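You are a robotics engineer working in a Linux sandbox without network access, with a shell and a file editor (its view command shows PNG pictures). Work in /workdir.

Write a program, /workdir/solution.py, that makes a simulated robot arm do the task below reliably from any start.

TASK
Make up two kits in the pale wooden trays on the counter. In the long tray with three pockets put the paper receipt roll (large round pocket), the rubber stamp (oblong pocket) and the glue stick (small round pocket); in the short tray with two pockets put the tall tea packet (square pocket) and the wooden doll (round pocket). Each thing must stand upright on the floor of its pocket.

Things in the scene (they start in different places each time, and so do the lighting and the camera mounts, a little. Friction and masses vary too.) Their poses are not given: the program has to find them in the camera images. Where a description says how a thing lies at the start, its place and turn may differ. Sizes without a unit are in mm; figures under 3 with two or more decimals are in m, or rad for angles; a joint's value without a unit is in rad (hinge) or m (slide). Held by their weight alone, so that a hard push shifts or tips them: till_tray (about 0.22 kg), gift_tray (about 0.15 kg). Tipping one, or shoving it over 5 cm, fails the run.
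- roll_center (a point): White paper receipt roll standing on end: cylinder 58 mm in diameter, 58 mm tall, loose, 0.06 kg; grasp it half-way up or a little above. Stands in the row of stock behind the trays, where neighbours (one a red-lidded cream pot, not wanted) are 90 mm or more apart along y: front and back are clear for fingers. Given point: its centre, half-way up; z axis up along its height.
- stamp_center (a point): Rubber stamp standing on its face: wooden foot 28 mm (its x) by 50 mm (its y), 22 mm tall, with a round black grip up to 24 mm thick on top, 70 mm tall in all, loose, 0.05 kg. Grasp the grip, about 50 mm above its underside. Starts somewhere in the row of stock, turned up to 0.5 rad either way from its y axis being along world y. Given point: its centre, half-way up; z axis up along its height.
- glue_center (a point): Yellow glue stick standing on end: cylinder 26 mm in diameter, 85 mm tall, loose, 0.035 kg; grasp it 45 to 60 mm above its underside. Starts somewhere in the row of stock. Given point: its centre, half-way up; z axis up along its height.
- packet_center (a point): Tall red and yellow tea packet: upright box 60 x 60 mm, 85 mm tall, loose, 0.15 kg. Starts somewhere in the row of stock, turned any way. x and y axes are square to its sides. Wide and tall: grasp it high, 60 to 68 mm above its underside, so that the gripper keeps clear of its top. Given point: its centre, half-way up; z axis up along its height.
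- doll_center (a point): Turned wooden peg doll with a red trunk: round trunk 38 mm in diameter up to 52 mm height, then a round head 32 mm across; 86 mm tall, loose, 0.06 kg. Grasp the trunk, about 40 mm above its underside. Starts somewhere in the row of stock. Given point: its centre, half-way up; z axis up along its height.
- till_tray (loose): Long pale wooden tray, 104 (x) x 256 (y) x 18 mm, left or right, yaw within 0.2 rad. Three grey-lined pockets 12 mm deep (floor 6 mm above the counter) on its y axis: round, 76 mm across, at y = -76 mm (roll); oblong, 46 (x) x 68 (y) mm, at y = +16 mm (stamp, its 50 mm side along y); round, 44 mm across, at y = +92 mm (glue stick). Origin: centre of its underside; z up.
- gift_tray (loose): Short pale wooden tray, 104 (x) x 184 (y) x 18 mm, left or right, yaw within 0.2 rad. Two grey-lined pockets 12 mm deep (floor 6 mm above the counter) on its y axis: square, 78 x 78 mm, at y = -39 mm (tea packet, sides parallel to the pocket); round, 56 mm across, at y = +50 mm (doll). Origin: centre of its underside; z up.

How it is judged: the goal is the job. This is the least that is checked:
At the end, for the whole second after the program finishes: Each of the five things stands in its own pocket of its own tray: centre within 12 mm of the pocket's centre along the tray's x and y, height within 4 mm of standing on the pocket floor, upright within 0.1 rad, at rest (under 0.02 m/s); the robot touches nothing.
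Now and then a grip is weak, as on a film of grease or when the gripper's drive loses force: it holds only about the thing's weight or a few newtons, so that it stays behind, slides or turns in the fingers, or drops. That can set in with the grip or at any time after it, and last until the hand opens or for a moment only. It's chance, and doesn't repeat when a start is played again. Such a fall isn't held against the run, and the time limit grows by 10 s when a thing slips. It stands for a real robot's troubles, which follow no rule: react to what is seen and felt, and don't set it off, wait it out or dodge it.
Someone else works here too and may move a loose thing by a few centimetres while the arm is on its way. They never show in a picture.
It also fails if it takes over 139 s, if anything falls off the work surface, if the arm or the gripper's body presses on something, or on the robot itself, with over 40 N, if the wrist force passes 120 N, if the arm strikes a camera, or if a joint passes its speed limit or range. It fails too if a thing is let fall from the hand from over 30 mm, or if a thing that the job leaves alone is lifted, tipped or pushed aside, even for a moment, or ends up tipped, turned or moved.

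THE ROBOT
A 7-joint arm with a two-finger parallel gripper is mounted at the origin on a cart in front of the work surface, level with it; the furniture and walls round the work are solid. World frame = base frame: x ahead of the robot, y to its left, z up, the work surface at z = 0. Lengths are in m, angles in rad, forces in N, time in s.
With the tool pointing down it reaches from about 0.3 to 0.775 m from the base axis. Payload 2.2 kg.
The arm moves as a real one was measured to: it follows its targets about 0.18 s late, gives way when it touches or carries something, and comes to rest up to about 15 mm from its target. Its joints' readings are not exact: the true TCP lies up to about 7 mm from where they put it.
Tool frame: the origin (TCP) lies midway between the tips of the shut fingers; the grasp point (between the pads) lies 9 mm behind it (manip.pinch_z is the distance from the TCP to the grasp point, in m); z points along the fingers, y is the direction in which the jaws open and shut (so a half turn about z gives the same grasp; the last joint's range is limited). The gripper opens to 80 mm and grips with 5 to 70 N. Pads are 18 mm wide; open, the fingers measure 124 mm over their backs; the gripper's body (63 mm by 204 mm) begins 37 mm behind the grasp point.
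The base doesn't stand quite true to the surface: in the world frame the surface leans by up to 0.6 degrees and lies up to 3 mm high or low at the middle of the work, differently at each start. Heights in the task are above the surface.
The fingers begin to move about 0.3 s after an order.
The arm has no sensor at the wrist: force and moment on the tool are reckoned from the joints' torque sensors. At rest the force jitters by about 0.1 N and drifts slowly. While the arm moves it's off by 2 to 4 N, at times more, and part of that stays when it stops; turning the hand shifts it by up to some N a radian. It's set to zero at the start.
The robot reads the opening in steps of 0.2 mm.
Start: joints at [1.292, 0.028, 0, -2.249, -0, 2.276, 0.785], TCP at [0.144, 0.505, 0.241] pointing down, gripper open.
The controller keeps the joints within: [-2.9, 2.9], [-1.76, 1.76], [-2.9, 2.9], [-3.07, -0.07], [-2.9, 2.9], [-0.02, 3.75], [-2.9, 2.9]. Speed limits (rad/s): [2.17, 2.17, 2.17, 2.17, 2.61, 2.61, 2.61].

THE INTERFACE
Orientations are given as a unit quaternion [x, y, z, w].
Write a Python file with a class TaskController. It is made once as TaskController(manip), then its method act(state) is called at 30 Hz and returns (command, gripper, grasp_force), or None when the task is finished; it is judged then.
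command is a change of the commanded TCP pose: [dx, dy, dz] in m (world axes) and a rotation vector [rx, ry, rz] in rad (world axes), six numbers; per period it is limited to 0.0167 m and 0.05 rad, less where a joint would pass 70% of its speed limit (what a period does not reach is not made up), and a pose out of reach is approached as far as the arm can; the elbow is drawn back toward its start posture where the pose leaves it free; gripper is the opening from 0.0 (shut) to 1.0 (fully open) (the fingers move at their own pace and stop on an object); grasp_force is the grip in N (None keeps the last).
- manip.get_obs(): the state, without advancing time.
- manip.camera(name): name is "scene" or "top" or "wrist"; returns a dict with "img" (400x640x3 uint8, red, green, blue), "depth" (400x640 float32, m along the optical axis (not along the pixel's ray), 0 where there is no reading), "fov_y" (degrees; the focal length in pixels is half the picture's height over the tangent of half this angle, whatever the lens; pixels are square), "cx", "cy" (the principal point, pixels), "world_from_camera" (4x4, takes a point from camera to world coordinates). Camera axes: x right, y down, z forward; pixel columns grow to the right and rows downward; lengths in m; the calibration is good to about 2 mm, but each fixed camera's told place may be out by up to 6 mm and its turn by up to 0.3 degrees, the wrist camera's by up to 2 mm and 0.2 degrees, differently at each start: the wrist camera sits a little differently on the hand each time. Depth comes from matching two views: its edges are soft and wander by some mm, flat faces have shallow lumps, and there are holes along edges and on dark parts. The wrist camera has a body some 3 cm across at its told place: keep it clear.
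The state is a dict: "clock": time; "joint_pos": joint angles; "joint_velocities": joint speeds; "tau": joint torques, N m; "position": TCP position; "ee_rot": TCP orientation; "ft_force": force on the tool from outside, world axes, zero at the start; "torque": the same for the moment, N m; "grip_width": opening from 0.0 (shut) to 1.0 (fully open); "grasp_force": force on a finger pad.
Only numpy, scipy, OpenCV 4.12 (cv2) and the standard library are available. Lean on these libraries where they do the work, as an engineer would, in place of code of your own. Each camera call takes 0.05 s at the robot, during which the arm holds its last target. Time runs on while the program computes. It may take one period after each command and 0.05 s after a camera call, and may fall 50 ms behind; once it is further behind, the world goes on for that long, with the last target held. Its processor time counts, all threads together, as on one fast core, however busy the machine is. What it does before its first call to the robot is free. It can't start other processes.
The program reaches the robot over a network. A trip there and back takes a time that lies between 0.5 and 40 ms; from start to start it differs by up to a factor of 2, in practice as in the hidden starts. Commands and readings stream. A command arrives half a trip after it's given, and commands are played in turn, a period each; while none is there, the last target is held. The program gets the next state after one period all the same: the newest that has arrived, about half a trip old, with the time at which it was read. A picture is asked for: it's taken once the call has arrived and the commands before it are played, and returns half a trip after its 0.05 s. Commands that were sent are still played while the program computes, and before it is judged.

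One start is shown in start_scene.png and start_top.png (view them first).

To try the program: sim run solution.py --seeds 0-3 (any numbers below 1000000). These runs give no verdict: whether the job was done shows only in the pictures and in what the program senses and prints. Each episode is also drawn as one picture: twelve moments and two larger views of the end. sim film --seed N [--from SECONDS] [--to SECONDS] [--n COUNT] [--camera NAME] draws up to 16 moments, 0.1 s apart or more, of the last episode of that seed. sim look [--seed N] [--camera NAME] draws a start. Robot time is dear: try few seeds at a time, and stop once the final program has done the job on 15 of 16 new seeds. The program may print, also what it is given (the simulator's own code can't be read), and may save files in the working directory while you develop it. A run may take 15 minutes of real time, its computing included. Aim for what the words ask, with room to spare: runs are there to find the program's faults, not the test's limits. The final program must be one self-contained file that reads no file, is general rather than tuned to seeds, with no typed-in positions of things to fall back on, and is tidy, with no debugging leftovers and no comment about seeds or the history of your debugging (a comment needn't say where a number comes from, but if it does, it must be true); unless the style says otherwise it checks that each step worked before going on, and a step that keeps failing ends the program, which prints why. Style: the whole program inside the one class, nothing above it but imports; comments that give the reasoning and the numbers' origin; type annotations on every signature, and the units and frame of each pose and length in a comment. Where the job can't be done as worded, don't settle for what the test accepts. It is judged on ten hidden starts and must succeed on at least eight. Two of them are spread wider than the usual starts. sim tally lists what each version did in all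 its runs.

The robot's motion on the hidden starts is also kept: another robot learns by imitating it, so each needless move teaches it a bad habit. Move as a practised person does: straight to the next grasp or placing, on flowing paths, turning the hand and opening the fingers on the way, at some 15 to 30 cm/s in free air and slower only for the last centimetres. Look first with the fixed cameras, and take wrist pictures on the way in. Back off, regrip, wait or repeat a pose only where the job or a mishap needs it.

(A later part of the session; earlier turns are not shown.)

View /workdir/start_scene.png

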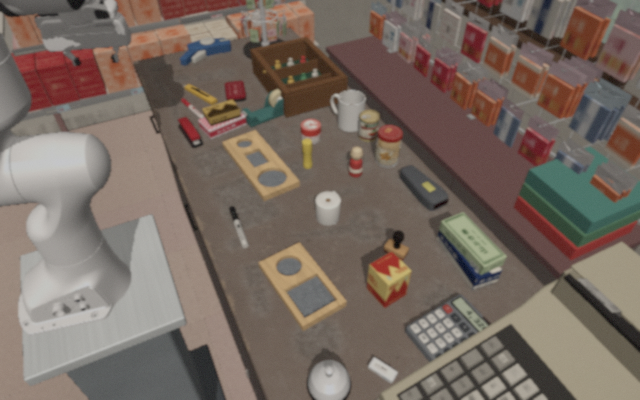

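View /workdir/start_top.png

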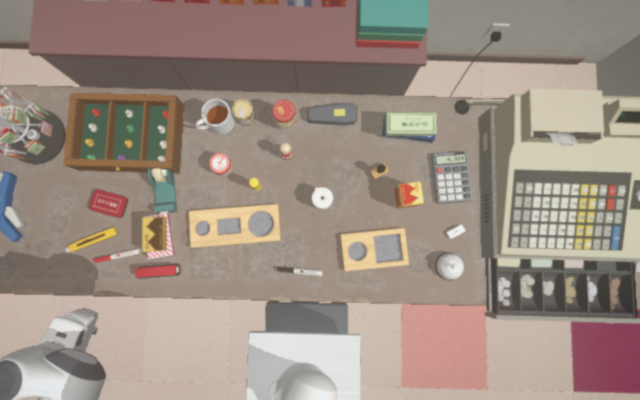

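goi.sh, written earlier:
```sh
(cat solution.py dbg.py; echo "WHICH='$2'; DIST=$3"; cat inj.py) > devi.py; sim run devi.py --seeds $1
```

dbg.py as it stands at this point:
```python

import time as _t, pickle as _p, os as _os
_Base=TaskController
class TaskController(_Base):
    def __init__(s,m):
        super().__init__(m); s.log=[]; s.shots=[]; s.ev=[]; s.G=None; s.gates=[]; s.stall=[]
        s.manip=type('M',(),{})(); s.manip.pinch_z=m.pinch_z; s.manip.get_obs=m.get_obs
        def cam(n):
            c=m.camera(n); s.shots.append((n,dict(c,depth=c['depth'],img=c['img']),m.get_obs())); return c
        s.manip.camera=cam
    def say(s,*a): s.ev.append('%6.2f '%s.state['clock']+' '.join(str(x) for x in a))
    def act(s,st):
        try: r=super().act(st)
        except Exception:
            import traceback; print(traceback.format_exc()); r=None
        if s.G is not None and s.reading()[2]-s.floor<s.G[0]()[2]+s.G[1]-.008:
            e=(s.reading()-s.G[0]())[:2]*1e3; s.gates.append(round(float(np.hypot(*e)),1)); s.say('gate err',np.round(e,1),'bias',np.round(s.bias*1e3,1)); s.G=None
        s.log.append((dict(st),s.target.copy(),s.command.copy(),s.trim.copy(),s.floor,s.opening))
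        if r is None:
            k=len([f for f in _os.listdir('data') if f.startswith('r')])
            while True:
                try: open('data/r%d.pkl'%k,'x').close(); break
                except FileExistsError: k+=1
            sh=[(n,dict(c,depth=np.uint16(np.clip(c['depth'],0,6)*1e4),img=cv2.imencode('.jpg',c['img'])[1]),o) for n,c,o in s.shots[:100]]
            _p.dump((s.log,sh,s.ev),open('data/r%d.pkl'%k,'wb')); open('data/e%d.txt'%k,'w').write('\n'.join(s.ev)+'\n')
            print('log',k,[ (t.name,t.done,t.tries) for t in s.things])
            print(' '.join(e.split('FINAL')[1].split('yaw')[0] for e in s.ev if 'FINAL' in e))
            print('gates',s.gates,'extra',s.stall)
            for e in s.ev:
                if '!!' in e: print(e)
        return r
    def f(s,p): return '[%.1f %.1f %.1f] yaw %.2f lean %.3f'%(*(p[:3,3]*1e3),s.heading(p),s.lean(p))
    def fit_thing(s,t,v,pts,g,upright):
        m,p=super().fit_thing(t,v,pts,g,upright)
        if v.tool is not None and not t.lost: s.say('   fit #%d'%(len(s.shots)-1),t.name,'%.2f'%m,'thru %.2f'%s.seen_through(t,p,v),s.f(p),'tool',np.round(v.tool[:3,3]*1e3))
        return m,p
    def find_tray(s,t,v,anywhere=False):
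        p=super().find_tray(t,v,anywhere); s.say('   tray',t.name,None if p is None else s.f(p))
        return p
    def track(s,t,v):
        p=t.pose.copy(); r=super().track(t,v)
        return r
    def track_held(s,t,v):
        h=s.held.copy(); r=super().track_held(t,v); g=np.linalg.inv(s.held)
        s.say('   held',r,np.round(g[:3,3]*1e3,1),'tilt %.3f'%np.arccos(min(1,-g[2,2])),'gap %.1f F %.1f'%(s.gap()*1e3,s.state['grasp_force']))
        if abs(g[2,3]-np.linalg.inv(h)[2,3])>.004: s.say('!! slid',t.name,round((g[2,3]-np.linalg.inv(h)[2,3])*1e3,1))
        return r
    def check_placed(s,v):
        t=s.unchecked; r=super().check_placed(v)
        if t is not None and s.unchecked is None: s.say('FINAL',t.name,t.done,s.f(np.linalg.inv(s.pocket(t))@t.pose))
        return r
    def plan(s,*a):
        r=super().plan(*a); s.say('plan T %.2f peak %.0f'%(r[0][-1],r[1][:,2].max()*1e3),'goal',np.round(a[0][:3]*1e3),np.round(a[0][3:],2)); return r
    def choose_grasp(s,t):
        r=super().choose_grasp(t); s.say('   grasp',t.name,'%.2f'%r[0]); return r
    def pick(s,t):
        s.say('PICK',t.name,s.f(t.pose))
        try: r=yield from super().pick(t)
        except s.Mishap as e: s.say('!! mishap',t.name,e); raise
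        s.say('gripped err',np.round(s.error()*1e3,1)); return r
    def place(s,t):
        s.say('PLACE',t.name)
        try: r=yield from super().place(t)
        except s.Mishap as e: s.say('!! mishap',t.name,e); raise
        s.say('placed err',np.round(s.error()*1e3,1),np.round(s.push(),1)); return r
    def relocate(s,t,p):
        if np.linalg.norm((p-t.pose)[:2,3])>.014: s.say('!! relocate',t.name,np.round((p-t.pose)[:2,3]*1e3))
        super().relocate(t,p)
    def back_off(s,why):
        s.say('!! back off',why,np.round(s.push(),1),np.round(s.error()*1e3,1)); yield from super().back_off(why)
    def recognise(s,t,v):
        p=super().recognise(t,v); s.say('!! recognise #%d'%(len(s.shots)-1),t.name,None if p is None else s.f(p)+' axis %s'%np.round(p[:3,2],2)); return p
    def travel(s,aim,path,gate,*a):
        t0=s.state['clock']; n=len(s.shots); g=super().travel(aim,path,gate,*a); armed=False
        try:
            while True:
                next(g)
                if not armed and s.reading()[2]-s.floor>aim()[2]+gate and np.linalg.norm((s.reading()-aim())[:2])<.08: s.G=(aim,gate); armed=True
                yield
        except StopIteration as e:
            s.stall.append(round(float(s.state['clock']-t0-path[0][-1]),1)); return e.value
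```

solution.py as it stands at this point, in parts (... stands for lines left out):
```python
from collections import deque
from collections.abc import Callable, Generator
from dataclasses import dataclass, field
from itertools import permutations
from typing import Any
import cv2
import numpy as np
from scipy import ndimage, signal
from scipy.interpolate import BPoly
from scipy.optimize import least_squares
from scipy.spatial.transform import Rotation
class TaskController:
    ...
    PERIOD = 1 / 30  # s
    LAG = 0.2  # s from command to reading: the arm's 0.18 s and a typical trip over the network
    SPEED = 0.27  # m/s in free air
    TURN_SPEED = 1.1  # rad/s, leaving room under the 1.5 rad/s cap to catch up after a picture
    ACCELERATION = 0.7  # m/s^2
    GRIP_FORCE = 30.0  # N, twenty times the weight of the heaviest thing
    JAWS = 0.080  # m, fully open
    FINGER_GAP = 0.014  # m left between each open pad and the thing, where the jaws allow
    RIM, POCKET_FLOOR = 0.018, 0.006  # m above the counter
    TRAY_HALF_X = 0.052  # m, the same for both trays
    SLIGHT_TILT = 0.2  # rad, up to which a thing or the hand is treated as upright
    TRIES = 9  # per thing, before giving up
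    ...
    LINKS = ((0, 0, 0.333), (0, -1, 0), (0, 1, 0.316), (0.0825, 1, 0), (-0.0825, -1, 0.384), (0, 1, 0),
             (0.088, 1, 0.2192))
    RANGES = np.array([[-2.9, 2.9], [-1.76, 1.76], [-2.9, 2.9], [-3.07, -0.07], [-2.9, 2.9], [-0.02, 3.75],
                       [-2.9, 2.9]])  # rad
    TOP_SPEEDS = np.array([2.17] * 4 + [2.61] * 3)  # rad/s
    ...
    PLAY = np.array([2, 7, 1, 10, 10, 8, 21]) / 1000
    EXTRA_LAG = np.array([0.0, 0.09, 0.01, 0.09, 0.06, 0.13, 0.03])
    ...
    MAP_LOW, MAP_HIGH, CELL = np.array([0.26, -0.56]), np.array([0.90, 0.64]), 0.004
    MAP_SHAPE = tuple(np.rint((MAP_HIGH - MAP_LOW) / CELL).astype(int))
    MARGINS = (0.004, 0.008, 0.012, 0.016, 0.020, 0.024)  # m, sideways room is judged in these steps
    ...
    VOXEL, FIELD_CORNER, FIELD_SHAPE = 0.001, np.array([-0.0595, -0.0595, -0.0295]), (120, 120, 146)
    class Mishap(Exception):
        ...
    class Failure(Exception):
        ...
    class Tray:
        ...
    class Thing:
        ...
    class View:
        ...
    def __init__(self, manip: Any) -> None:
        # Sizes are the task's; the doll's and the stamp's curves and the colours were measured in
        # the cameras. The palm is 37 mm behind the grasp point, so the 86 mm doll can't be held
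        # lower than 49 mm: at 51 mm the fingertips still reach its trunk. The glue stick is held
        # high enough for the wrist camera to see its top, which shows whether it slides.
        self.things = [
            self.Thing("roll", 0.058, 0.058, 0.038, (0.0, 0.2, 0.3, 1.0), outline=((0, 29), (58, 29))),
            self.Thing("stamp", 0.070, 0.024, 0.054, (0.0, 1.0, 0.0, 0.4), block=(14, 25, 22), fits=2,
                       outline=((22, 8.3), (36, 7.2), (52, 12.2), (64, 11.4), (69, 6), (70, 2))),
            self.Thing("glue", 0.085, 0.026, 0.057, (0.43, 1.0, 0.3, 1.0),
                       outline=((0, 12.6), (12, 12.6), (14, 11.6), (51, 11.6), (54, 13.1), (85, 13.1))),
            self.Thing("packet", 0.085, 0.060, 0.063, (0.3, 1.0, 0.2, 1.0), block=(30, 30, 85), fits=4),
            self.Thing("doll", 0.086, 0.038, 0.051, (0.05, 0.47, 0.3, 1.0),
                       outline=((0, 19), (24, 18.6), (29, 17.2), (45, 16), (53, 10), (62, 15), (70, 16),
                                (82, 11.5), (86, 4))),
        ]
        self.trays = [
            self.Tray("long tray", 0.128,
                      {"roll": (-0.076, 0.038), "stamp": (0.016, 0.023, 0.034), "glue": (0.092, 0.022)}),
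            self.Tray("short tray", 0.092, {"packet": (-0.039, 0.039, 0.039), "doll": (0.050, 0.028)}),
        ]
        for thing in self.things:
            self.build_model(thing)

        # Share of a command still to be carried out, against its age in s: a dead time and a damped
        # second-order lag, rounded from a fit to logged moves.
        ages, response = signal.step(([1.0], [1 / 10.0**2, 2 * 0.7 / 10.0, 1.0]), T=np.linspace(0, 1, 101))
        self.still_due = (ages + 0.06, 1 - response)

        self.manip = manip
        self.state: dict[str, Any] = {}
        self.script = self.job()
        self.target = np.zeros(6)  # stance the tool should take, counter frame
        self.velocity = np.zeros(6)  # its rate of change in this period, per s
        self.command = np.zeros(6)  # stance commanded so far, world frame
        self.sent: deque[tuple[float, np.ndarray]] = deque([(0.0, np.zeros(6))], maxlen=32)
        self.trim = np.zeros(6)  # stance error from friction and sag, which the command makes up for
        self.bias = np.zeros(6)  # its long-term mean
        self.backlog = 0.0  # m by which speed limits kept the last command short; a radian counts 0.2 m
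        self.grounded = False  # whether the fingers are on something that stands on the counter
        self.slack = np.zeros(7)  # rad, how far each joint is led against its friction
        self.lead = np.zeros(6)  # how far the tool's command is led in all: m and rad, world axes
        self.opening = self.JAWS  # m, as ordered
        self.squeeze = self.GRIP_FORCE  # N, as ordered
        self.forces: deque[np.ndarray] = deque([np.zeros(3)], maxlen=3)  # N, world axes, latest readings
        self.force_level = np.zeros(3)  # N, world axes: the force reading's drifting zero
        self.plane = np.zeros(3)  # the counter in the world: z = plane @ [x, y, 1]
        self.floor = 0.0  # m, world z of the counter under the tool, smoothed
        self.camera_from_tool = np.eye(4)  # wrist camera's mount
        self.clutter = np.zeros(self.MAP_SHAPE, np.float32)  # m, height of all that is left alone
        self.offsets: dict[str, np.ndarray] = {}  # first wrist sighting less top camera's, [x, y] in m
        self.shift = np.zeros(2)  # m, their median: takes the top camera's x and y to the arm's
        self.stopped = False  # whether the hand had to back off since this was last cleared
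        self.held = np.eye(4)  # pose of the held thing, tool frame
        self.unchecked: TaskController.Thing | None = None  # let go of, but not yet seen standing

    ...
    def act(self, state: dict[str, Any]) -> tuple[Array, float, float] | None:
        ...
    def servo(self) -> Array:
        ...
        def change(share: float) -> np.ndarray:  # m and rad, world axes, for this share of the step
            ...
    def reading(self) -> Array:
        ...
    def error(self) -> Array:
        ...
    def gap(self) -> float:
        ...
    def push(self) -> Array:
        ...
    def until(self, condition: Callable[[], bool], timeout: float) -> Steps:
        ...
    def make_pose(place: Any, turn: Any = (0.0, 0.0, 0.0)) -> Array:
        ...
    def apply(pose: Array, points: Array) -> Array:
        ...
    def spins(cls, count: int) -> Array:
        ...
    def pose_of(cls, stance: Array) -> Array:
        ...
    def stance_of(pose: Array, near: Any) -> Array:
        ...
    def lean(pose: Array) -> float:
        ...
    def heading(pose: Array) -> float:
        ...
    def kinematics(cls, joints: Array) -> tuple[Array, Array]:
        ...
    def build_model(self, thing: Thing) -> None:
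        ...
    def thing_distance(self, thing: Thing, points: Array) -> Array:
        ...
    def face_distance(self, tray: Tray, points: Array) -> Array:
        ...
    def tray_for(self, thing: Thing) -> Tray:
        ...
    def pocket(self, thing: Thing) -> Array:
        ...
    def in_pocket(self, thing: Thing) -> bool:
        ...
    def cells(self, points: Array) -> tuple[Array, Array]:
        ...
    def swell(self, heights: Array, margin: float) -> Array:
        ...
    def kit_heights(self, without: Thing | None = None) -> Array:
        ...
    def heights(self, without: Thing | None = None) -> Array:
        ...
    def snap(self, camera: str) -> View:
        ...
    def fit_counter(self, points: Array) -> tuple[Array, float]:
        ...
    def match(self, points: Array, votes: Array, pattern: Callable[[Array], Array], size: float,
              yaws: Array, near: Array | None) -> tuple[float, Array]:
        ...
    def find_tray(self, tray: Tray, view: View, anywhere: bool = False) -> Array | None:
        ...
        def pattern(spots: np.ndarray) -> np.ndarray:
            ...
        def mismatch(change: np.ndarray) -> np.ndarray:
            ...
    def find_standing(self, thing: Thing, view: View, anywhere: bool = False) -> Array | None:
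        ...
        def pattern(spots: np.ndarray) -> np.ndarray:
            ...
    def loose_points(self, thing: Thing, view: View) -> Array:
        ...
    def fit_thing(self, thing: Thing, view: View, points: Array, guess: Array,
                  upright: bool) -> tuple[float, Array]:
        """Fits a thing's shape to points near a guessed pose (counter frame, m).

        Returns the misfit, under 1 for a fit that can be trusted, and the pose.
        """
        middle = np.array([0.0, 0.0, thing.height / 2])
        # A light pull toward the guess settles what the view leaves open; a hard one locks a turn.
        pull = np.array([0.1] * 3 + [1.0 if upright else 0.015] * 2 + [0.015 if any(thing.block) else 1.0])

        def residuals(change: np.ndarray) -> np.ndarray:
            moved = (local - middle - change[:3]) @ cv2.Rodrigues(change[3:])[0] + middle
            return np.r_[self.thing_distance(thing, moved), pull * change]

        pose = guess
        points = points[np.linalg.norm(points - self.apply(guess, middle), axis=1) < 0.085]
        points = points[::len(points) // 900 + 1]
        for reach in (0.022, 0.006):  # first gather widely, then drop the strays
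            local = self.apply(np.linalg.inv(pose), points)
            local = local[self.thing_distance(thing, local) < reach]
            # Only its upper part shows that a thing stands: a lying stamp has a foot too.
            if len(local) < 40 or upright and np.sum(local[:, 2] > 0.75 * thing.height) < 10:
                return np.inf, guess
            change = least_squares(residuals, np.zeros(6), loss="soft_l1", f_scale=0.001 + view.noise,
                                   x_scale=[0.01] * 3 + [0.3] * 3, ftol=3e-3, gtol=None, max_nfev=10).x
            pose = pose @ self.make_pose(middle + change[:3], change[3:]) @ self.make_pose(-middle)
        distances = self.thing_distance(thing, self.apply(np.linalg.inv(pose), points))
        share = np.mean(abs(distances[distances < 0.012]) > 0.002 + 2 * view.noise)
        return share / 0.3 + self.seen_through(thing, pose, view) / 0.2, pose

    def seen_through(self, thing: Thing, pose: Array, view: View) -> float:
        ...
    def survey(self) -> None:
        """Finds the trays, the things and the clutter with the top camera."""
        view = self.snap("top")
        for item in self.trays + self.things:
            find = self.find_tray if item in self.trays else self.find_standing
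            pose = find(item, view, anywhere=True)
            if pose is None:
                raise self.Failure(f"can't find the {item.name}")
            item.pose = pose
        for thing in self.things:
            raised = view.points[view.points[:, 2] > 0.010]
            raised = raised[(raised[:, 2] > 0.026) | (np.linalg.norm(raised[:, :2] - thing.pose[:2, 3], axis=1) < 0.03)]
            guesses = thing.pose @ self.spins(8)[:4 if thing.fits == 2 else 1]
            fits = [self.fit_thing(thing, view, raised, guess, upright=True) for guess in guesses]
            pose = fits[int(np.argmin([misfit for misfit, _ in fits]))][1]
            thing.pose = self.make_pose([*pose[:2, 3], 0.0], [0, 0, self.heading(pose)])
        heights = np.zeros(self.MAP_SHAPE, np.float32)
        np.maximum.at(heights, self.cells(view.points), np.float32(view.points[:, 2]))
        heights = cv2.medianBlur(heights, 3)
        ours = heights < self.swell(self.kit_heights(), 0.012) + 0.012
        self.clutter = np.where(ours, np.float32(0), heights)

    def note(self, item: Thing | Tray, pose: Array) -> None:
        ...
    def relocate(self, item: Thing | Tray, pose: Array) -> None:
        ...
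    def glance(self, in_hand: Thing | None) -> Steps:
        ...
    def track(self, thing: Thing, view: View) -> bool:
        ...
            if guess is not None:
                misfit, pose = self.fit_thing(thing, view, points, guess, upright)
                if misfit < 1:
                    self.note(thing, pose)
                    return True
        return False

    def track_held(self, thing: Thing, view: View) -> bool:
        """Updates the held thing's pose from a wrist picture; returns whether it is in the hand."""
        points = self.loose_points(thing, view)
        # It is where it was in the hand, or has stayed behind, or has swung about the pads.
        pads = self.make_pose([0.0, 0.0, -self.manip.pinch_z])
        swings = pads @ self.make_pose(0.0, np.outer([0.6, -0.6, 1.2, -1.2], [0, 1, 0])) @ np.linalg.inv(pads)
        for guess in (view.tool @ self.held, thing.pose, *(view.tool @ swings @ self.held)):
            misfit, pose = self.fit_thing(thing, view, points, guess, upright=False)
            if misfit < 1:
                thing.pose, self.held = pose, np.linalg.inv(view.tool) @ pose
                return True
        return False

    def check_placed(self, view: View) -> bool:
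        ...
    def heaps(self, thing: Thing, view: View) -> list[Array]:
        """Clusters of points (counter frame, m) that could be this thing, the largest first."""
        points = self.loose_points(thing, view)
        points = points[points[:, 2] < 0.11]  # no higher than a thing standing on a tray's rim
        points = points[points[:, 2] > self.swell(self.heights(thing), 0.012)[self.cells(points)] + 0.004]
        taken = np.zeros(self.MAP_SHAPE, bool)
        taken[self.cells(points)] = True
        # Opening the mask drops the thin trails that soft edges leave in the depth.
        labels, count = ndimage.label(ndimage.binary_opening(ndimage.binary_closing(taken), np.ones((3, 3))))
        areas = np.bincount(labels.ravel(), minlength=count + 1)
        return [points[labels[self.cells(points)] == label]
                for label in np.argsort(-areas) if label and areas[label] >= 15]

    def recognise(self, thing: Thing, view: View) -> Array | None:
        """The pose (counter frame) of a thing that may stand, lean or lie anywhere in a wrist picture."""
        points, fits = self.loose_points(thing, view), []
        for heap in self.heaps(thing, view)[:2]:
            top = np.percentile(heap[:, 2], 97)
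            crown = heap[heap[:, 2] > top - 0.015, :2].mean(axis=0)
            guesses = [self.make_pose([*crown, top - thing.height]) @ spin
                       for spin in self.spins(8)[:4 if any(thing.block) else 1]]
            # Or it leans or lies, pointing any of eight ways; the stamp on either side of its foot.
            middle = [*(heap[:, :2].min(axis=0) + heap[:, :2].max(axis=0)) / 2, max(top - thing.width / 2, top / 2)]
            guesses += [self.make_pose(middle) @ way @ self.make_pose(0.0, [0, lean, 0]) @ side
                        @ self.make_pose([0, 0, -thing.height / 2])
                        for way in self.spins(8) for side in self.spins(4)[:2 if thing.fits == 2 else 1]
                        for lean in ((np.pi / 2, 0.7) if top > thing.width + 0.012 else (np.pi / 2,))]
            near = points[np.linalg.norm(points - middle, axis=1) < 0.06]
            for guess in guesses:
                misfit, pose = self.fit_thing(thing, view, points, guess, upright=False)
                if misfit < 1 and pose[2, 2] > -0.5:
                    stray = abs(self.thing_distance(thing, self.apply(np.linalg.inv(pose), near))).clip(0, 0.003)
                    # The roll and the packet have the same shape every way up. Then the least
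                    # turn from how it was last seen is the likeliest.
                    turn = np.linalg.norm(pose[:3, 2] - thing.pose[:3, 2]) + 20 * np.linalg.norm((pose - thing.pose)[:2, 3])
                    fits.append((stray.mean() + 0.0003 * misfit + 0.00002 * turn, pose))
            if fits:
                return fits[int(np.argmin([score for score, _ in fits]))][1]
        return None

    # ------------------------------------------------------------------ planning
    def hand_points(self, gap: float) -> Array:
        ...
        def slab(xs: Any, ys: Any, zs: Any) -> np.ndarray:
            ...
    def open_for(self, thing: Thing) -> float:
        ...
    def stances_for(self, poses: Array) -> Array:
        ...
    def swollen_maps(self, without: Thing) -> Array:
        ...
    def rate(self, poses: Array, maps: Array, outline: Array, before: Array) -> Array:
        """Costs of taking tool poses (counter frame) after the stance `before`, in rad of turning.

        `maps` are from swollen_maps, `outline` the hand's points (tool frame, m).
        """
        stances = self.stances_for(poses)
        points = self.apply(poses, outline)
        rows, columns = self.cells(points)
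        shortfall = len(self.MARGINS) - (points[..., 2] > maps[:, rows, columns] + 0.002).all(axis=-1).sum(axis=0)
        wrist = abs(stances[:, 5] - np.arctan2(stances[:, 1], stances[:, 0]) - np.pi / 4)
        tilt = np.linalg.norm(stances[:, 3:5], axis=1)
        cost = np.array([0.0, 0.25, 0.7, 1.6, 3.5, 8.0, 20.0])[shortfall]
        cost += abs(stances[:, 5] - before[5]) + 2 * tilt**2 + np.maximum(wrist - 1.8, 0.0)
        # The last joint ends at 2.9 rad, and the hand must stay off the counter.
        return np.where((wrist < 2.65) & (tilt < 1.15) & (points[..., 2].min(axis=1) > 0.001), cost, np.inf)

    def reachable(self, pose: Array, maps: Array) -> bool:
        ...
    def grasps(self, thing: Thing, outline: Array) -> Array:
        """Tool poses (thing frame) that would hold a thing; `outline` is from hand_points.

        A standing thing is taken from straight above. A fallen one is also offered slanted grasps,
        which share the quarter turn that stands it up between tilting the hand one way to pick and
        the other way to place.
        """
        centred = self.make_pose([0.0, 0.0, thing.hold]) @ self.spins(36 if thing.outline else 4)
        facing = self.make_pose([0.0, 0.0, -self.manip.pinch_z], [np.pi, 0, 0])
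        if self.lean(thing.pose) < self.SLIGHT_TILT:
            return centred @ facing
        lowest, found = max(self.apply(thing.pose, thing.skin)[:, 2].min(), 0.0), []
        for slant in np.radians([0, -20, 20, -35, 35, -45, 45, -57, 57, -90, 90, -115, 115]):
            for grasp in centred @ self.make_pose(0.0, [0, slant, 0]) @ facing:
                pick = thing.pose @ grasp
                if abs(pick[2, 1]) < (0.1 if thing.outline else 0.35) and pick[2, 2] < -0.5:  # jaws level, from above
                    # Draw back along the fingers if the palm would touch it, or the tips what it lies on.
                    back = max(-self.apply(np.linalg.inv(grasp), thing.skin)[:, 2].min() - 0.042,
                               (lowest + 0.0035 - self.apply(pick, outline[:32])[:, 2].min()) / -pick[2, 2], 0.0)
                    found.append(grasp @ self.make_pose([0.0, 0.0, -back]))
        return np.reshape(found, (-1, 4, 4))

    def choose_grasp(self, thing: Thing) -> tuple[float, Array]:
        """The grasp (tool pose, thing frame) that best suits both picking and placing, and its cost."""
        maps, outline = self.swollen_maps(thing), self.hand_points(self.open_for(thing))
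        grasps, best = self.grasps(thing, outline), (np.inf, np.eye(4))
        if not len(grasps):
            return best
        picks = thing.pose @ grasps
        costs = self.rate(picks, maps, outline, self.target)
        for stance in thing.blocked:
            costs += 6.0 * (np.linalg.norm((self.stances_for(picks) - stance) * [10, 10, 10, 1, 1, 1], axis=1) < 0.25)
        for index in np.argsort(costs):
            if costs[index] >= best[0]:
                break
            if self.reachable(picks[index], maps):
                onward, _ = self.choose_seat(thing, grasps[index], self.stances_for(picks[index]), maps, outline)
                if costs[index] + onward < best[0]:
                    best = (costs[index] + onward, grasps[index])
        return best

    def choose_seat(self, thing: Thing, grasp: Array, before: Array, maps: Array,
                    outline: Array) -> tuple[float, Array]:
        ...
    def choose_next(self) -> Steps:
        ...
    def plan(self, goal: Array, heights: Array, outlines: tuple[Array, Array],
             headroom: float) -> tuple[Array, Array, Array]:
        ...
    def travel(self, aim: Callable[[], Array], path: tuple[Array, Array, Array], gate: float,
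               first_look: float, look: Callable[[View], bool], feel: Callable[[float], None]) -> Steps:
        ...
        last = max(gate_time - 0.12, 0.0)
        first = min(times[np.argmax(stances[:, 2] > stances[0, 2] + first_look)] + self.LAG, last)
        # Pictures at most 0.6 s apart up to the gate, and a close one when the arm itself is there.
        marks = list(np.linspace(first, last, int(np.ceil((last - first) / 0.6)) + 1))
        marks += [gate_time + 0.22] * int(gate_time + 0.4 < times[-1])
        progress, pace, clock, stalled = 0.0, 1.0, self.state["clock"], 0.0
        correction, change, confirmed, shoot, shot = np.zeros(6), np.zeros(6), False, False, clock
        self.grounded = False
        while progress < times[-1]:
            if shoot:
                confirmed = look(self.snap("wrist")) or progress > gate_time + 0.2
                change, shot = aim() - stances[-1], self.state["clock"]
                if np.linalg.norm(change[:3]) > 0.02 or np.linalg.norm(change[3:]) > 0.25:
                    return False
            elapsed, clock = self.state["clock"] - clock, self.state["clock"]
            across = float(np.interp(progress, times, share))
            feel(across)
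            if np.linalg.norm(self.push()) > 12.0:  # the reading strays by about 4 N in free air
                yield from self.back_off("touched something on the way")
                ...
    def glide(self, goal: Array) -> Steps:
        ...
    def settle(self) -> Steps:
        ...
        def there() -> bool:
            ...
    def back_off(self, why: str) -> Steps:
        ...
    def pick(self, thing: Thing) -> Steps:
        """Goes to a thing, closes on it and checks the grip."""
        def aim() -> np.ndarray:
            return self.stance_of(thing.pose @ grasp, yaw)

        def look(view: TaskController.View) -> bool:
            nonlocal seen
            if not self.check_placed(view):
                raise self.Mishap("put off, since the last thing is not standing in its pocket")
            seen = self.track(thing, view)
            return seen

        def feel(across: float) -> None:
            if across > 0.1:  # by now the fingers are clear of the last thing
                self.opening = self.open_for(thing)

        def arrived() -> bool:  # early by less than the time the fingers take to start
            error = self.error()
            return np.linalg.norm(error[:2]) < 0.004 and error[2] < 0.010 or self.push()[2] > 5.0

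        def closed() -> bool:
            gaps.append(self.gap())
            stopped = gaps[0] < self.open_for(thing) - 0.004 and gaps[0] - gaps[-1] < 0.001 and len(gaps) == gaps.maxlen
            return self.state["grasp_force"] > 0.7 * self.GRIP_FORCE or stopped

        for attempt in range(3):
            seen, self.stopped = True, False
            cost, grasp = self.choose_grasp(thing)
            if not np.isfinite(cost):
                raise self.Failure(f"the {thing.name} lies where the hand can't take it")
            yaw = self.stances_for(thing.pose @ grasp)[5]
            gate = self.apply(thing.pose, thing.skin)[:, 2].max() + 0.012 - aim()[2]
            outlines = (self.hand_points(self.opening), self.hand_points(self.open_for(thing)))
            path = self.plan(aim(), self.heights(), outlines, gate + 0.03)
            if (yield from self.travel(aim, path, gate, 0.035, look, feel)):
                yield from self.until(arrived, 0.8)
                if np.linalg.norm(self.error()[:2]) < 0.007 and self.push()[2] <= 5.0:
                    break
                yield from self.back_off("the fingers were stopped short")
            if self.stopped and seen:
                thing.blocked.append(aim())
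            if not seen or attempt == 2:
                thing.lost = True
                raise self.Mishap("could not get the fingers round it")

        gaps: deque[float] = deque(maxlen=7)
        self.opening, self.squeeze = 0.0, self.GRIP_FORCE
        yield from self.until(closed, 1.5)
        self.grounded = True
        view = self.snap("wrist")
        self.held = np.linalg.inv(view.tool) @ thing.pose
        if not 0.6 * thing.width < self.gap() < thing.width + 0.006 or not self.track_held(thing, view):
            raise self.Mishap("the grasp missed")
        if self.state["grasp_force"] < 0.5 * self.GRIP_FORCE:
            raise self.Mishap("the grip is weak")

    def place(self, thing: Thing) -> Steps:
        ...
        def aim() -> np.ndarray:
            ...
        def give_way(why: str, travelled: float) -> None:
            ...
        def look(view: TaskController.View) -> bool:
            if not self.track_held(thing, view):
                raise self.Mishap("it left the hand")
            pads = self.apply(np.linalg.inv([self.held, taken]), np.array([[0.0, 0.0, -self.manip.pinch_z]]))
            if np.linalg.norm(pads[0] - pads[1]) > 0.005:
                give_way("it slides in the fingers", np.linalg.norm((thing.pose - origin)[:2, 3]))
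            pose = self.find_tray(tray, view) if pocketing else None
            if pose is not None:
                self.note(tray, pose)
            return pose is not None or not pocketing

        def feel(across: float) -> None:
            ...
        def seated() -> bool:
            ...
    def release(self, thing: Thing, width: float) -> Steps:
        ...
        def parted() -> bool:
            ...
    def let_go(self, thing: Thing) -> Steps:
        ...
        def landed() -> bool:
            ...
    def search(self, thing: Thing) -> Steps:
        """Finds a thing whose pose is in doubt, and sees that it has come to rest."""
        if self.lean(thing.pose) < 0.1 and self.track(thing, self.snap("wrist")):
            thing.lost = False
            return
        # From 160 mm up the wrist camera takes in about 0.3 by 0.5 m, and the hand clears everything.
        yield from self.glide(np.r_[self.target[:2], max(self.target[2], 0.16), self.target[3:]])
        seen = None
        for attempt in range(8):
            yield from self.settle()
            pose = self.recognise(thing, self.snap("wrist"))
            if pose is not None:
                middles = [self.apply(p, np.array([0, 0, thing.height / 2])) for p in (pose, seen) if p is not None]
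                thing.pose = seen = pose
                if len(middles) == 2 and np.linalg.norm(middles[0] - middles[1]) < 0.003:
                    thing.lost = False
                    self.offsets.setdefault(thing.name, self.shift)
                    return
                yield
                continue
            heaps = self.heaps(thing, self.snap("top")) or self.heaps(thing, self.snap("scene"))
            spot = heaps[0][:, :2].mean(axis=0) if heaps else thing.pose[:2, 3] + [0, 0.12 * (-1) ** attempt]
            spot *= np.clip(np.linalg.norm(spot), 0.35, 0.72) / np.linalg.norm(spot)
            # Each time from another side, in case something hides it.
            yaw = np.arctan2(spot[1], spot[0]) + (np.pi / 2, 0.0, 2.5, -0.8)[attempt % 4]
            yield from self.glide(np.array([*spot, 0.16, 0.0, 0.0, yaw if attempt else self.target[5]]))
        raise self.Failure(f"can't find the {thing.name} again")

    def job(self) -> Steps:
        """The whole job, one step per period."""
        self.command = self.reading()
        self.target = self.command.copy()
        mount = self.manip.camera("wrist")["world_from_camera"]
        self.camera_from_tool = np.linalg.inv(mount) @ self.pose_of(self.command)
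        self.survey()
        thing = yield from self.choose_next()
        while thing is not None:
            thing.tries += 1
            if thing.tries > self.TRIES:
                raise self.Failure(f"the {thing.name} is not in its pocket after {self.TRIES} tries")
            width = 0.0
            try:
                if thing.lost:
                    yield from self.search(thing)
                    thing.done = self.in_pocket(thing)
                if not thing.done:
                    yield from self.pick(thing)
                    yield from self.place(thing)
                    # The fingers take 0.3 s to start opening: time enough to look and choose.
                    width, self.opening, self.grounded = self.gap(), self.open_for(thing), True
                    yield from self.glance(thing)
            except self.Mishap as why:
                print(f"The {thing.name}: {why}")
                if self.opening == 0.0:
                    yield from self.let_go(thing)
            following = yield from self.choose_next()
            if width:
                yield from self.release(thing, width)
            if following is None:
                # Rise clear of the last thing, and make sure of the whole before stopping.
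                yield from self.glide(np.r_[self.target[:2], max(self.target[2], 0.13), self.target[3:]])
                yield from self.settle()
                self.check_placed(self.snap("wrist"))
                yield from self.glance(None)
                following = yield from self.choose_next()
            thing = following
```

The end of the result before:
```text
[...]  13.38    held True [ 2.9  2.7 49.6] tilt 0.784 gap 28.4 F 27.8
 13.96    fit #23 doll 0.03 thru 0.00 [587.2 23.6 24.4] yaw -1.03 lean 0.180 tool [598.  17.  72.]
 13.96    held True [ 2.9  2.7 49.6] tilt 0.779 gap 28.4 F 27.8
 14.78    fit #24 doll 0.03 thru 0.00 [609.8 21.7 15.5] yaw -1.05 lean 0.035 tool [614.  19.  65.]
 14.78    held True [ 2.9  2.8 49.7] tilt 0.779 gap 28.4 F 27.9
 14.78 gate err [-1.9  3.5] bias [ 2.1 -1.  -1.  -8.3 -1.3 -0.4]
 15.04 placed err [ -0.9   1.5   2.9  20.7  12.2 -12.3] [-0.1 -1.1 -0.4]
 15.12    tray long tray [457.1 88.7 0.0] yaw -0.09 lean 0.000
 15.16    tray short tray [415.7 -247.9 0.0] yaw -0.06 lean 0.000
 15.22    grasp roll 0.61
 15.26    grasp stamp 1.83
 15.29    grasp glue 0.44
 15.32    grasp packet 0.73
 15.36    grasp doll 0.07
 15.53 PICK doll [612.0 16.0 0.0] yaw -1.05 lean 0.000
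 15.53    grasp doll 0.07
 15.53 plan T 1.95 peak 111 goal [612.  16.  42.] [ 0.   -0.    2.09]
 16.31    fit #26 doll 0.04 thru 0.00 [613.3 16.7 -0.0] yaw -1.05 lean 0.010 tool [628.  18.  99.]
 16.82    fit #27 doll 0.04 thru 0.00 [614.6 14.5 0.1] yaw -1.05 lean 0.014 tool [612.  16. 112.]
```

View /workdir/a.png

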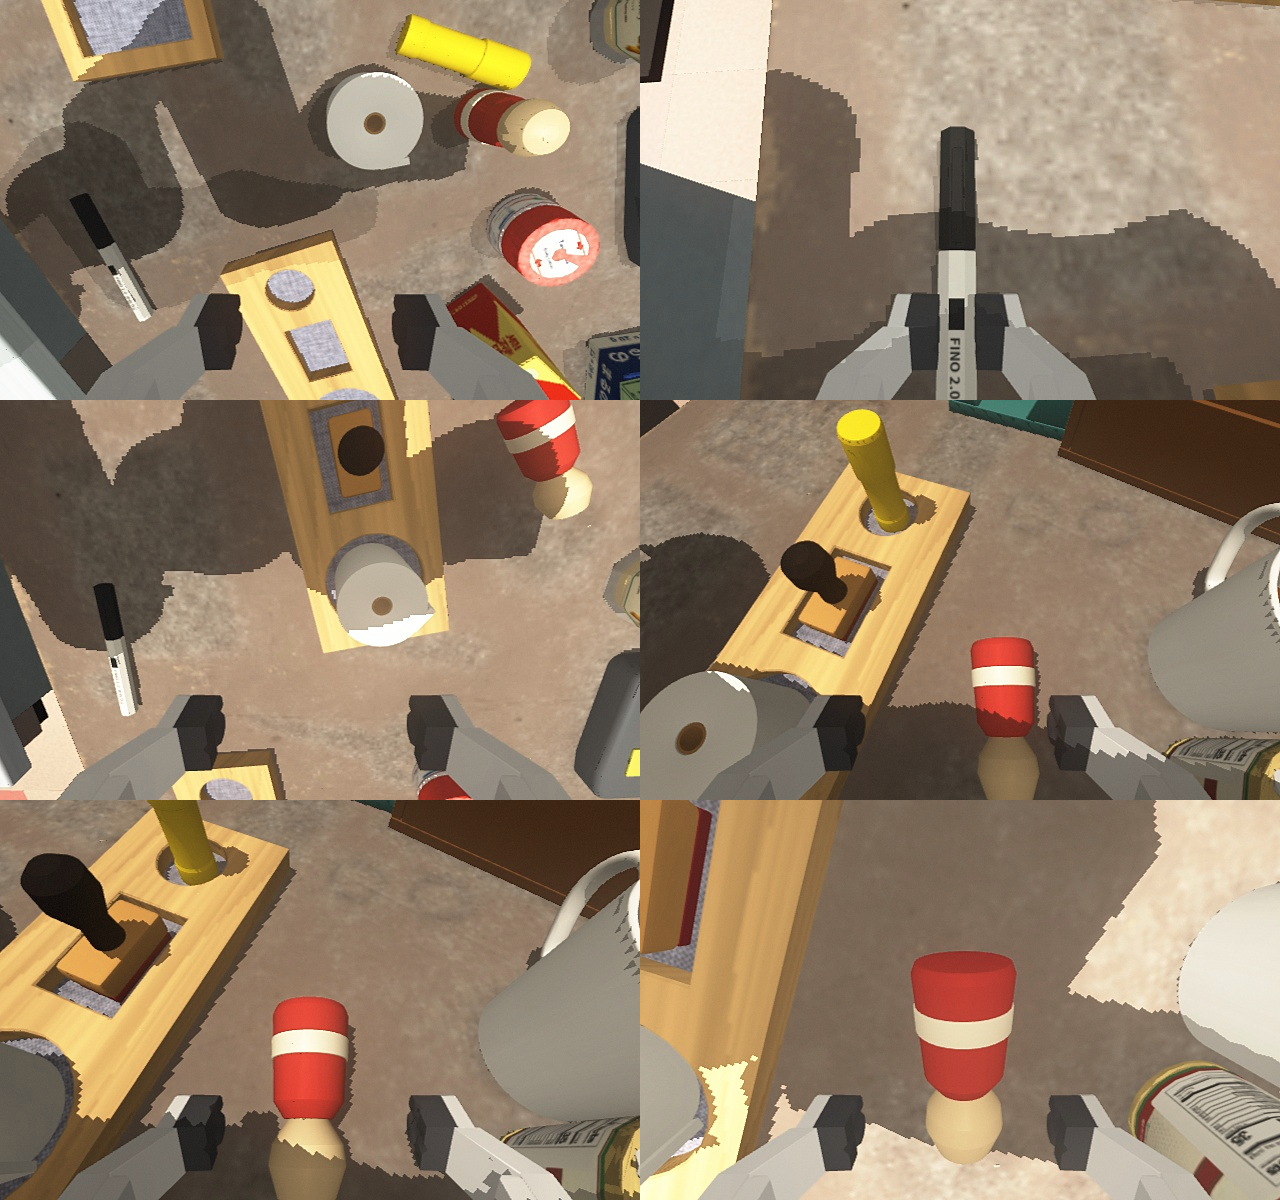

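```bash
cd /workdir; python3 - <<'E'
s=open('solution.py').read()
def rep(a,b):
    global s
    assert s.count(a)==1,(s.count(a),a)
    s=s.replace(a,b)
def span(a,b,new):
    global s
    i=s.index(a); j=s.index(b,i) if b else len(s)
    s=s[:i]+new+s[j:]
rep('''        return share / 0.3 + self.seen_through(thing, pose, view) / 0.2, pose
''','''        sunk = max(0.0, -self.apply(pose, thing.skin[:600])[:, 2].min() - 0.002)  # into the counter
        return share / 0.3 + self.seen_through(thing, pose, view) / 0.2 + sunk / 0.004, pose
''')
rep('''        ours = heights < self.swell(self.kit_heights(), 0.012) + 0.012
''','''        kit = self.swell(self.kit_heights(), 0.012)
        ours = heights < np.where(kit > 0, kit + 0.012, 0.008)  # the rest under 8 mm is noise
''')
rep('''        points = points[points[:, 2] < 0.11]  # no higher than a thing standing on a tray's rim
''','''        # Between half-way up the slimmest thing lying down and the tallest standing on a tray's rim.
        points = points[(points[:, 2] > 0.015) & (points[:, 2] < 0.11)]
''')
rep("self.heaps(thing, view)[:2]","self.heaps(thing, view)[:3]")
rep('''            if fits:
                return fits[int(np.argmin([score for score, _ in fits]))][1]
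        return None
''','''        return fits[int(np.argmin([score for score, _ in fits]))][1] if fits else None
''')
rep('''    def track_held(''','''    def track_others(self, thing: Thing, view: View) -> None:
        """Updates the other waiting things wherever a wrist picture shows they are not as mapped."""
        for other in self.things:
            if not (other is thing or other.done or other.lost) and self.seen_through(other, other.pose, view) > 0.1:
                before = other.pose[:2, 3].copy()
                if self.track(other, view) and np.linalg.norm(other.pose[:2, 3] - before) > 0.016:
                    self.replan = True

    def track_held(''')
rep('''            seen = self.track(thing, view)
''','''            self.track_others(thing, view)
            seen = self.track(thing, view)
''')
rep('''            pose = self.find_tray(tray, view) if pocketing else None
''','''            self.track_others(thing, view)
            pose = self.find_tray(tray, view) if pocketing else None
''')
rep('''        self.stopped = False  # whether''','''        self.replan = False  # whether something has turned up away from where this move took it to be
        self.stopped = False  # whether''')
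rep("        self.grounded = False\n        while progress","        self.grounded = self.replan = False\n        while progress")
rep("if np.linalg.norm(change[:3]) > 0.02 or np.linalg.norm(change[3:]) > 0.25:","if self.replan or np.linalg.norm(change[:3]) > 0.02 or np.linalg.norm(change[3:]) > 0.25:")
rep('''        self.opening, self.squeeze = 0.0, self.GRIP_FORCE
''','''        self.opening, self.squeeze = 0.0, self.GRIP_FORCE
        yield
        yield from self.glance(thing)  # while the fingers close
''')
rep('''                    yield from self.glance(thing)
            except''','''                    yield
                    yield from self.glance(thing)
            except''')
rep('''                    thing.done = self.in_pocket(thing)
                if not thing.done:
''','''                    thing.done = self.in_pocket(thing)
                else:
                    thing.tries += 1
''')
rep('''            thing.tries += 1
            if thing.tries > self.TRIES:''','''            if thing.tries >= self.TRIES:''')
rep("    TRIES = 9","    TRIES = 8")
rep("        seen = None\n        for attempt in range(8):","        yield from self.glance(thing)\n        seen = None\n        for attempt in range(8):")
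span("        centred = self.make_pose([0.0, 0.0, thing.hold])","    def choose_grasp(",'''        def around(hold: float, slant: float, skew: float) -> np.ndarray:  # m, rad, rad
            return (self.make_pose([0.0, 0.0, hold]) @ self.spins(36 if thing.outline else 4)
                    @ self.make_pose(0.0, [0, slant, 0]) @ self.make_pose(0.0, [0, 0, skew])
                    @ self.make_pose([0.0, 0.0, -self.manip.pinch_z], [np.pi, 0, 0]))

        if self.lean(thing.pose) < self.SLIGHT_TILT:
            return around(thing.hold, 0.0, 0.0)
        kinds = [(thing.hold, sign * np.radians(slant), 0.0) for slant in (0, 20, 35, 45, 57, 90, 115) for sign in (1, -1)]
        if thing.width < 0.04 and not any(thing.block):
            # In a tight spot a slim round thing can be taken anywhere along it, and askew: the
            # closing pads square it up.
            kinds += [(hold, np.pi / 2, skew) for hold in (0.015, 0.035, 0.068) for skew in (-0.5, -0.25, 0, 0.25, 0.5)]
        lowest, found = max(self.apply(thing.pose, thing.skin)[:, 2].min(), 0.0), []
        for grasp in np.concatenate([around(*kind) for kind in kinds]):
            pick = thing.pose @ grasp
            if abs(pick[2, 1]) < (0.1 if thing.outline else 0.35) and pick[2, 2] < -0.5:  # jaws level, from above
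                # Draw back along the fingers if the palm would touch it, or the tips what it lies on.
                back = max(-self.apply(np.linalg.inv(grasp), thing.skin)[:, 2].min() - 0.042,
                           (lowest + 0.0035 - self.apply(pick, outline[:32])[:, 2].min()) / -pick[2, 2], 0.0)
                found.append(grasp @ self.make_pose([0.0, 0.0, -back]))
        return np.reshape(found, (-1, 4, 4))

''')
span("        shortfall = len(self.MARGINS)","        wrist = abs(stances",'''        touching = points[..., 2] < maps[:, rows, columns] + 0.002
''')
rep("        cost = np.array([0.0, 0.25, 0.7, 1.6, 3.5, 8.0, 20.0])[shortfall]\n","        cost = np.array([0.0, 0.25, 0.7, 1.6, 3.5, 8.0, 16.0])[touching.any(axis=-1).sum(axis=0)] + touching[0].sum(axis=-1)\n")
open('solution.py','w').write(s)
d=open('inj.py').read()
open('inj.py','w').write(d)
E
sed -i 's/^        super().relocate(t,p)/        super().relocate(t,p)/' dbg.py
sh goi.sh 13-14 "glue doll" 0.004 | grep -v "^    The\|^    Backing"; sh goi.sh 16-17 "glue stamp roll packet" 0.03 | grep -v "^    The\|^    Backing"
```

```text
seed 13: ran (77.67 s, 3.15 s of it while the program computed)
  peaks (forces smoothed over 0.04 s; joint_speed as a share of its limit): {'wrist_N': 3.5, 'joint_speed': 0.46}; upsets: ['roll was moved 32 mm at 2.8 s']
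  printed:
    Giving up: the doll is not in its pocket after 8 tries
    log 23 [('roll', True, 2), ('stamp', True, 1), ('glue', False, 1), ('packet', True, 2), ('doll', False, 8)]
     roll True [-1.6 -1.2 -0.1]   stamp True [1.2 -1.5 0.0]   packet True [1.7 -0.1 0.1] 
    gates [3.8, 0.7, 2.6, 0.4, 1.6, 2.6, 4.4, 8.4, 0.7, 0.7, 4.5, 1.4, 2.7, 4.8, 3.0, 4.7, 5.1, 4.4, 1.2, 3.0] extra [-0.6, 0.2, 0.2, 0.2, 0.3, 0.5, 0.2, 0.4, 0.2, 0.3, 0.8, 0.4, 0.2, 0.2, 0.1, 0.3, 0.2, 0.4, 0.2, 0.2, 0.3, 0.2, 0.1, 0.3, 0.2]
      3.38 !! relocate roll [-20. -28.]
      6.10 !! inject glue
      6.83 !! mishap glue it left the hand
      8.70 !! recognise #17 glue None
     10.17 !! recognise #19 glue [607.3 127.3 12.5] yaw 2.64 lean 1.568 axis [0.17 0.99 0.  ]
     10.36 !! recognise #20 glue [607.1 127.5 12.6] yaw 0.29 lean 1.569 axis [0.17 0.99 0.  ]
     13.53 !! mishap roll the grip has gone weak
     27.03 !! mishap packet the grip has gone weak
     36.64 !! inject doll
     37.16 !! mishap doll it left the hand
     39.22 !! recognise #73 doll [585.2 88.5 17.1] yaw 1.11 lean 1.581 axis [-0.14 -0.99 -0.01]
     39.42 !! recognise #74 doll [585.4 88.6 17.0] yaw 0.84 lean 1.582 axis [-0.14 -0.99 -0.01]
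     45.40 !! recognise #86 doll [586.1 48.7 17.1] yaw 1.93 lean 1.582 axis [-0.13 -0.99 -0.01]
     45.59 !! recognise #87 doll [586.2 48.8 17.0] yaw 0.72 lean 1.580 axis [-0.13 -0.99 -0.01]
     50.88 !! recognise #98 doll [586.7 80.1 17.1] yaw 0.59 lean 1.582 axis [-0.12 -0.99 -0.01]
     51.08 !! recognise #99 doll [586.6 80.3 17.0] yaw 1.91 lean 1.581 axis [-0.11 -0.99 -0.01]
     55.66 !! recognise #108 doll [588.4 88.5 17.1] yaw 1.52 lean 1.581 axis [-0.11 -0.99 -0.01]
     55.84 !! recognise #109 doll [588.4 88.6 17.0] yaw 1.91 lean 1.580 axis [-0.11 -0.99 -0.01]
     61.48 !! recognise #120 doll [585.5 51.1 17.1] yaw 1.91 lean 1.582 axis [-0.11 -0.99 -0.01]
     61.68 !! recognise #121 doll [585.5 51.2 17.0] yaw 1.10 lean 1.582 axis [-0.11 -0.99 -0.01]
     67.12 !! recognise #132 doll [618.3 49.2 17.1] yaw 1.94 lean 1.583 axis [-0.1  -0.99 -0.01]
     67.32 !! recognise #133 doll [618.1 49.2 17.0] yaw 1.90 lean 1.582 axis [-0.1  -0.99 -0.01]
     72.61 !! recognise #144 doll [617.6 80.8 17.1] yaw 1.10 lean 1.582 axis [-0.11 -0.99 -0.01]
     72.81 !! recognise #145 doll [617.3 80.9 17.0] yaw 0.78 lean 1.581 axis [-0.1  -0.99 -0.01]
seed 14: ran (67.51 s, 1.5 s of it while the program computed)
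  peaks (forces smoothed over 0.04 s; joint_speed as a share of its limit): {'wrist_N': 6.76, 'joint_speed': 0.67}
  printed:
    log 22 [('roll', True, 1), ('stamp', True, 1), ('glue', True, 5), ('packet', True, 1), ('doll', True, 2)]
     roll True [-1.6 0.4 -0.1]   stamp True [1.6 -2.4 -0.1]   packet True [0.3 -1.3 0.1]   glue True [1.1 -0.4 0.0]   doll True [0.0 -1.4 0.3] 
    gates [5.3, 1.7, 0.9, 2.6, 3.1, 2.7, 2.9, 1.7, 3.0, 4.1, 4.9, 4.1, 3.4, 2.5, 4.7, 1.4] extra [0.8, 0.5, 0.4, 0.2, 0.5, 0.4, 0.5, 0.4, 0.3, 0.5, 0.3, 1.2, 0.9, 0.3, 0.7, 0.2, 0.3]
     25.52 !! inject glue
     26.02 !! slid glue 16.3
     26.28 !! mishap glue it slipped from the fingers
     28.20 !! recognise #48 glue [645.1 -184.0 13.2] yaw 1.44 lean 1.577 axis [ 0.2  -0.98 -0.01]
     28.46 !! recognise #49 glue [645.4 -186.5 13.0] yaw 1.46 lean 1.575 axis [ 0.21 -0.98 -0.  ]
     35.73 !! recognise #62 glue [457.8 -9.2 12.7] yaw 3.01 lean 1.572 axis [-0.08 -1.   -0.  ]
     35.94 !! recognise #63 glue [457.8 -9.1 12.6] yaw -0.13 lean 1.570 axis [-0.07 -1.    0.  ]
     39.11 !! mishap glue the grip has gone weak
     41.10 !! recognise #71 glue [455.3 -12.2 12.5] yaw -2.98 lean 1.567 axis [-0.08 -1.    0.  ]
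     41.74 !! recognise #72 glue [455.2 -11.4 12.6] yaw -1.61 lean 1.569 axis [-0.08 -1.    0.  ]
     58.75 !! mishap doll the grip has gone weak
seed 13 drawn, picture: /workdir/pics/film_35_13.png
seed 14 drawn, picture: /workdir/pics/film_35_14.png
2 run
seed 16: ran (89.38 s, 2.66 s of it while the program computed)
  peaks (forces smoothed over 0.04 s; joint_speed as a share of its limit): {'wrist_N': 24.97, 'joint_speed': 0.54}; upsets: ['roll was moved 20 mm at 2.8 s']
  printed:
    log 25 [('roll', True, 1), ('stamp', True, 4), ('glue', True, 3), ('packet', True, 2), ('doll', True, 1)]
     roll True [4.4 -0.3 -0.2]   doll True [1.9 -0.7 0.0]   glue True [2.1 -0.3 -0.1]   packet True [2.8 -0.7 -0.0]   stamp True [3.0 -0.3 -0.1] 
    gates [1.6, 4.8, 4.4, 1.7, 7.7, 3.9, 2.7, 3.0, 17.6, 4.3, 0.9, 2.1, 3.1, 4.6, 6.0, 6.2, 2.6, 5.7, 1.8, 2.7, 4.0] extra [-1.1, 0.4, 0.8, -0.4, 0.2, 0.5, 0.4, 0.8, 0.4, 0.9, 0.6, 0.8, 0.4, 0.6, 0.2, 0.3, 0.7, 0.4, 0.3, 0.2, 0.7, 0.8, 1.0, 0.3]
      2.88 !! relocate roll [21. -4.]
      6.58 !! inject roll
      7.47 !! back off touched something on the way [-2.3  0.3 13.8] [  4.7   0.8  12.3  -0.4  -0.9 -11.6]
      8.41 !! slid roll 12.5
     15.25 !! inject glue
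     15.97 !! mishap glue it left the hand
     17.93 !! recognise #32 glue [583.8 -124.4 12.7] yaw -0.78 lean 1.570 axis [-0.52 -0.85  0.  ]
     18.12 !! recognise #33 glue [583.8 -124.3 12.7] yaw -2.52 lean 1.570 axis [-0.52 -0.86  0.  ]
     21.73 !! inject stamp
     22.36 !! mishap stamp it left the hand
     24.33 !! recognise #44 stamp [537.7 16.0 29.8] yaw -0.38 lean 1.874 axis [-0.35 -0.89 -0.3 ]
     24.80 !! recognise #45 stamp [537.6 16.0 29.8] yaw -0.38 lean 1.872 axis [-0.35 -0.89 -0.3 ]
     51.78 !! inject packet
     52.55 !! mishap packet it left the hand
     54.27 !! recognise #94 packet [548.1 90.5 -0.0] yaw 2.78 lean 0.006 axis [-0.01 -0.    1.  ]
     54.58 !! recognise #95 packet [547.6 90.1 -0.0] yaw 1.22 lean 0.006 axis [-0. -0.  1.]
     63.59 !! back off touched something on the way [-3.1 -0.7 11.9] [  8.6  -2.7  28.2  -8.1 -45.5  -3.9]
     64.91 !! back off touched something on the way [-3.7  0.6 13.1] [  6.3   2.8  23.7   5.9 -19.2  -2.3]
     71.55 !! recognise #124 stamp [557.3 -222.9 29.7] yaw -0.39 lean 1.873 axis [-0.37 -0.88 -0.3 ]
     71.98 !! recognise #125 stamp [556.7 -222.6 29.7] yaw -0.39 lean 1.870 axis [-0.36 -0.89 -0.29]
seed 17: ran (66.53 s, 1.68 s of it while the program computed)
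  peaks (forces smoothed over 0.04 s; joint_speed as a share of its limit): {'wrist_N': 4.24, 'joint_speed': 0.59}
  printed:
    log 24 [('roll', True, 3), ('stamp', True, 3), ('glue', True, 2), ('packet', True, 2), ('doll', True, 1)]
     glue True [-0.2 -1.4 0.2]   stamp True [0.9 -0.7 0.0]   packet True [0.4 -3.7 0.2]   doll True [2.5 -1.5 0.4]   roll True [-1.2 -2.9 -0.0] 
    gates [0.4, 3.2, 1.5, 0.8, 4.1, 5.7, 2.9, 2.1, 3.9, 7.7, 2.6, 5.2, 3.5, 2.3, 1.4] extra [0.3, 0.4, 0.2, 0.3, -0.9, 0.6, 0.2, 0.2, 0.5, 0.4, -0.9, 0.3, 0.3, 0.7, 0.2, 0.6, 0.7, 0.6, 0.3]
      5.83 !! inject glue
      6.47 !! mishap glue it left the hand
      8.97 !! recognise #15 glue [466.8 -8.4 0.3] yaw -0.00 lean 0.015 axis [-0.01 -0.01  1.  ]
      9.22 !! recognise #16 glue [466.4 -8.7 0.2] yaw -0.00 lean 0.011 axis [-0.   -0.01  1.  ]
     18.18 !! inject roll
     18.67 !! slid roll 33.5
     18.88 !! mishap roll it slipped from the fingers
     20.46 !! recognise #37 roll [515.6 -162.9 28.6] yaw 0.39 lean 1.562 axis [ 0.99 -0.1   0.01]
     20.68 !! recognise #38 roll [515.6 -162.9 28.6] yaw 0.34 lean 1.561 axis [ 0.99 -0.11  0.01]
     24.23 !! mishap stamp the grip has gone weak
     26.36 !! mishap stamp the grip has gone weak
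     35.97 !! inject packet
     36.52 !! slid packet 55.6
     36.74 !! mishap packet it slipped from the fingers
     38.60 !! recognise #70 packet [477.8 57.4 0.2] yaw 0.37 lean 0.008 axis [-0.01  0.    1.  ]
     38.92 !! recognise #71 packet [477.9 57.3 0.2] yaw -2.77 lean 0.009 axis [-0.01 -0.    1.  ]
seed 16 drawn, picture: /workdir/pics/film_37_16.png
seed 17 drawn, picture: /workdir/pics/film_37_17.png
2 run
```

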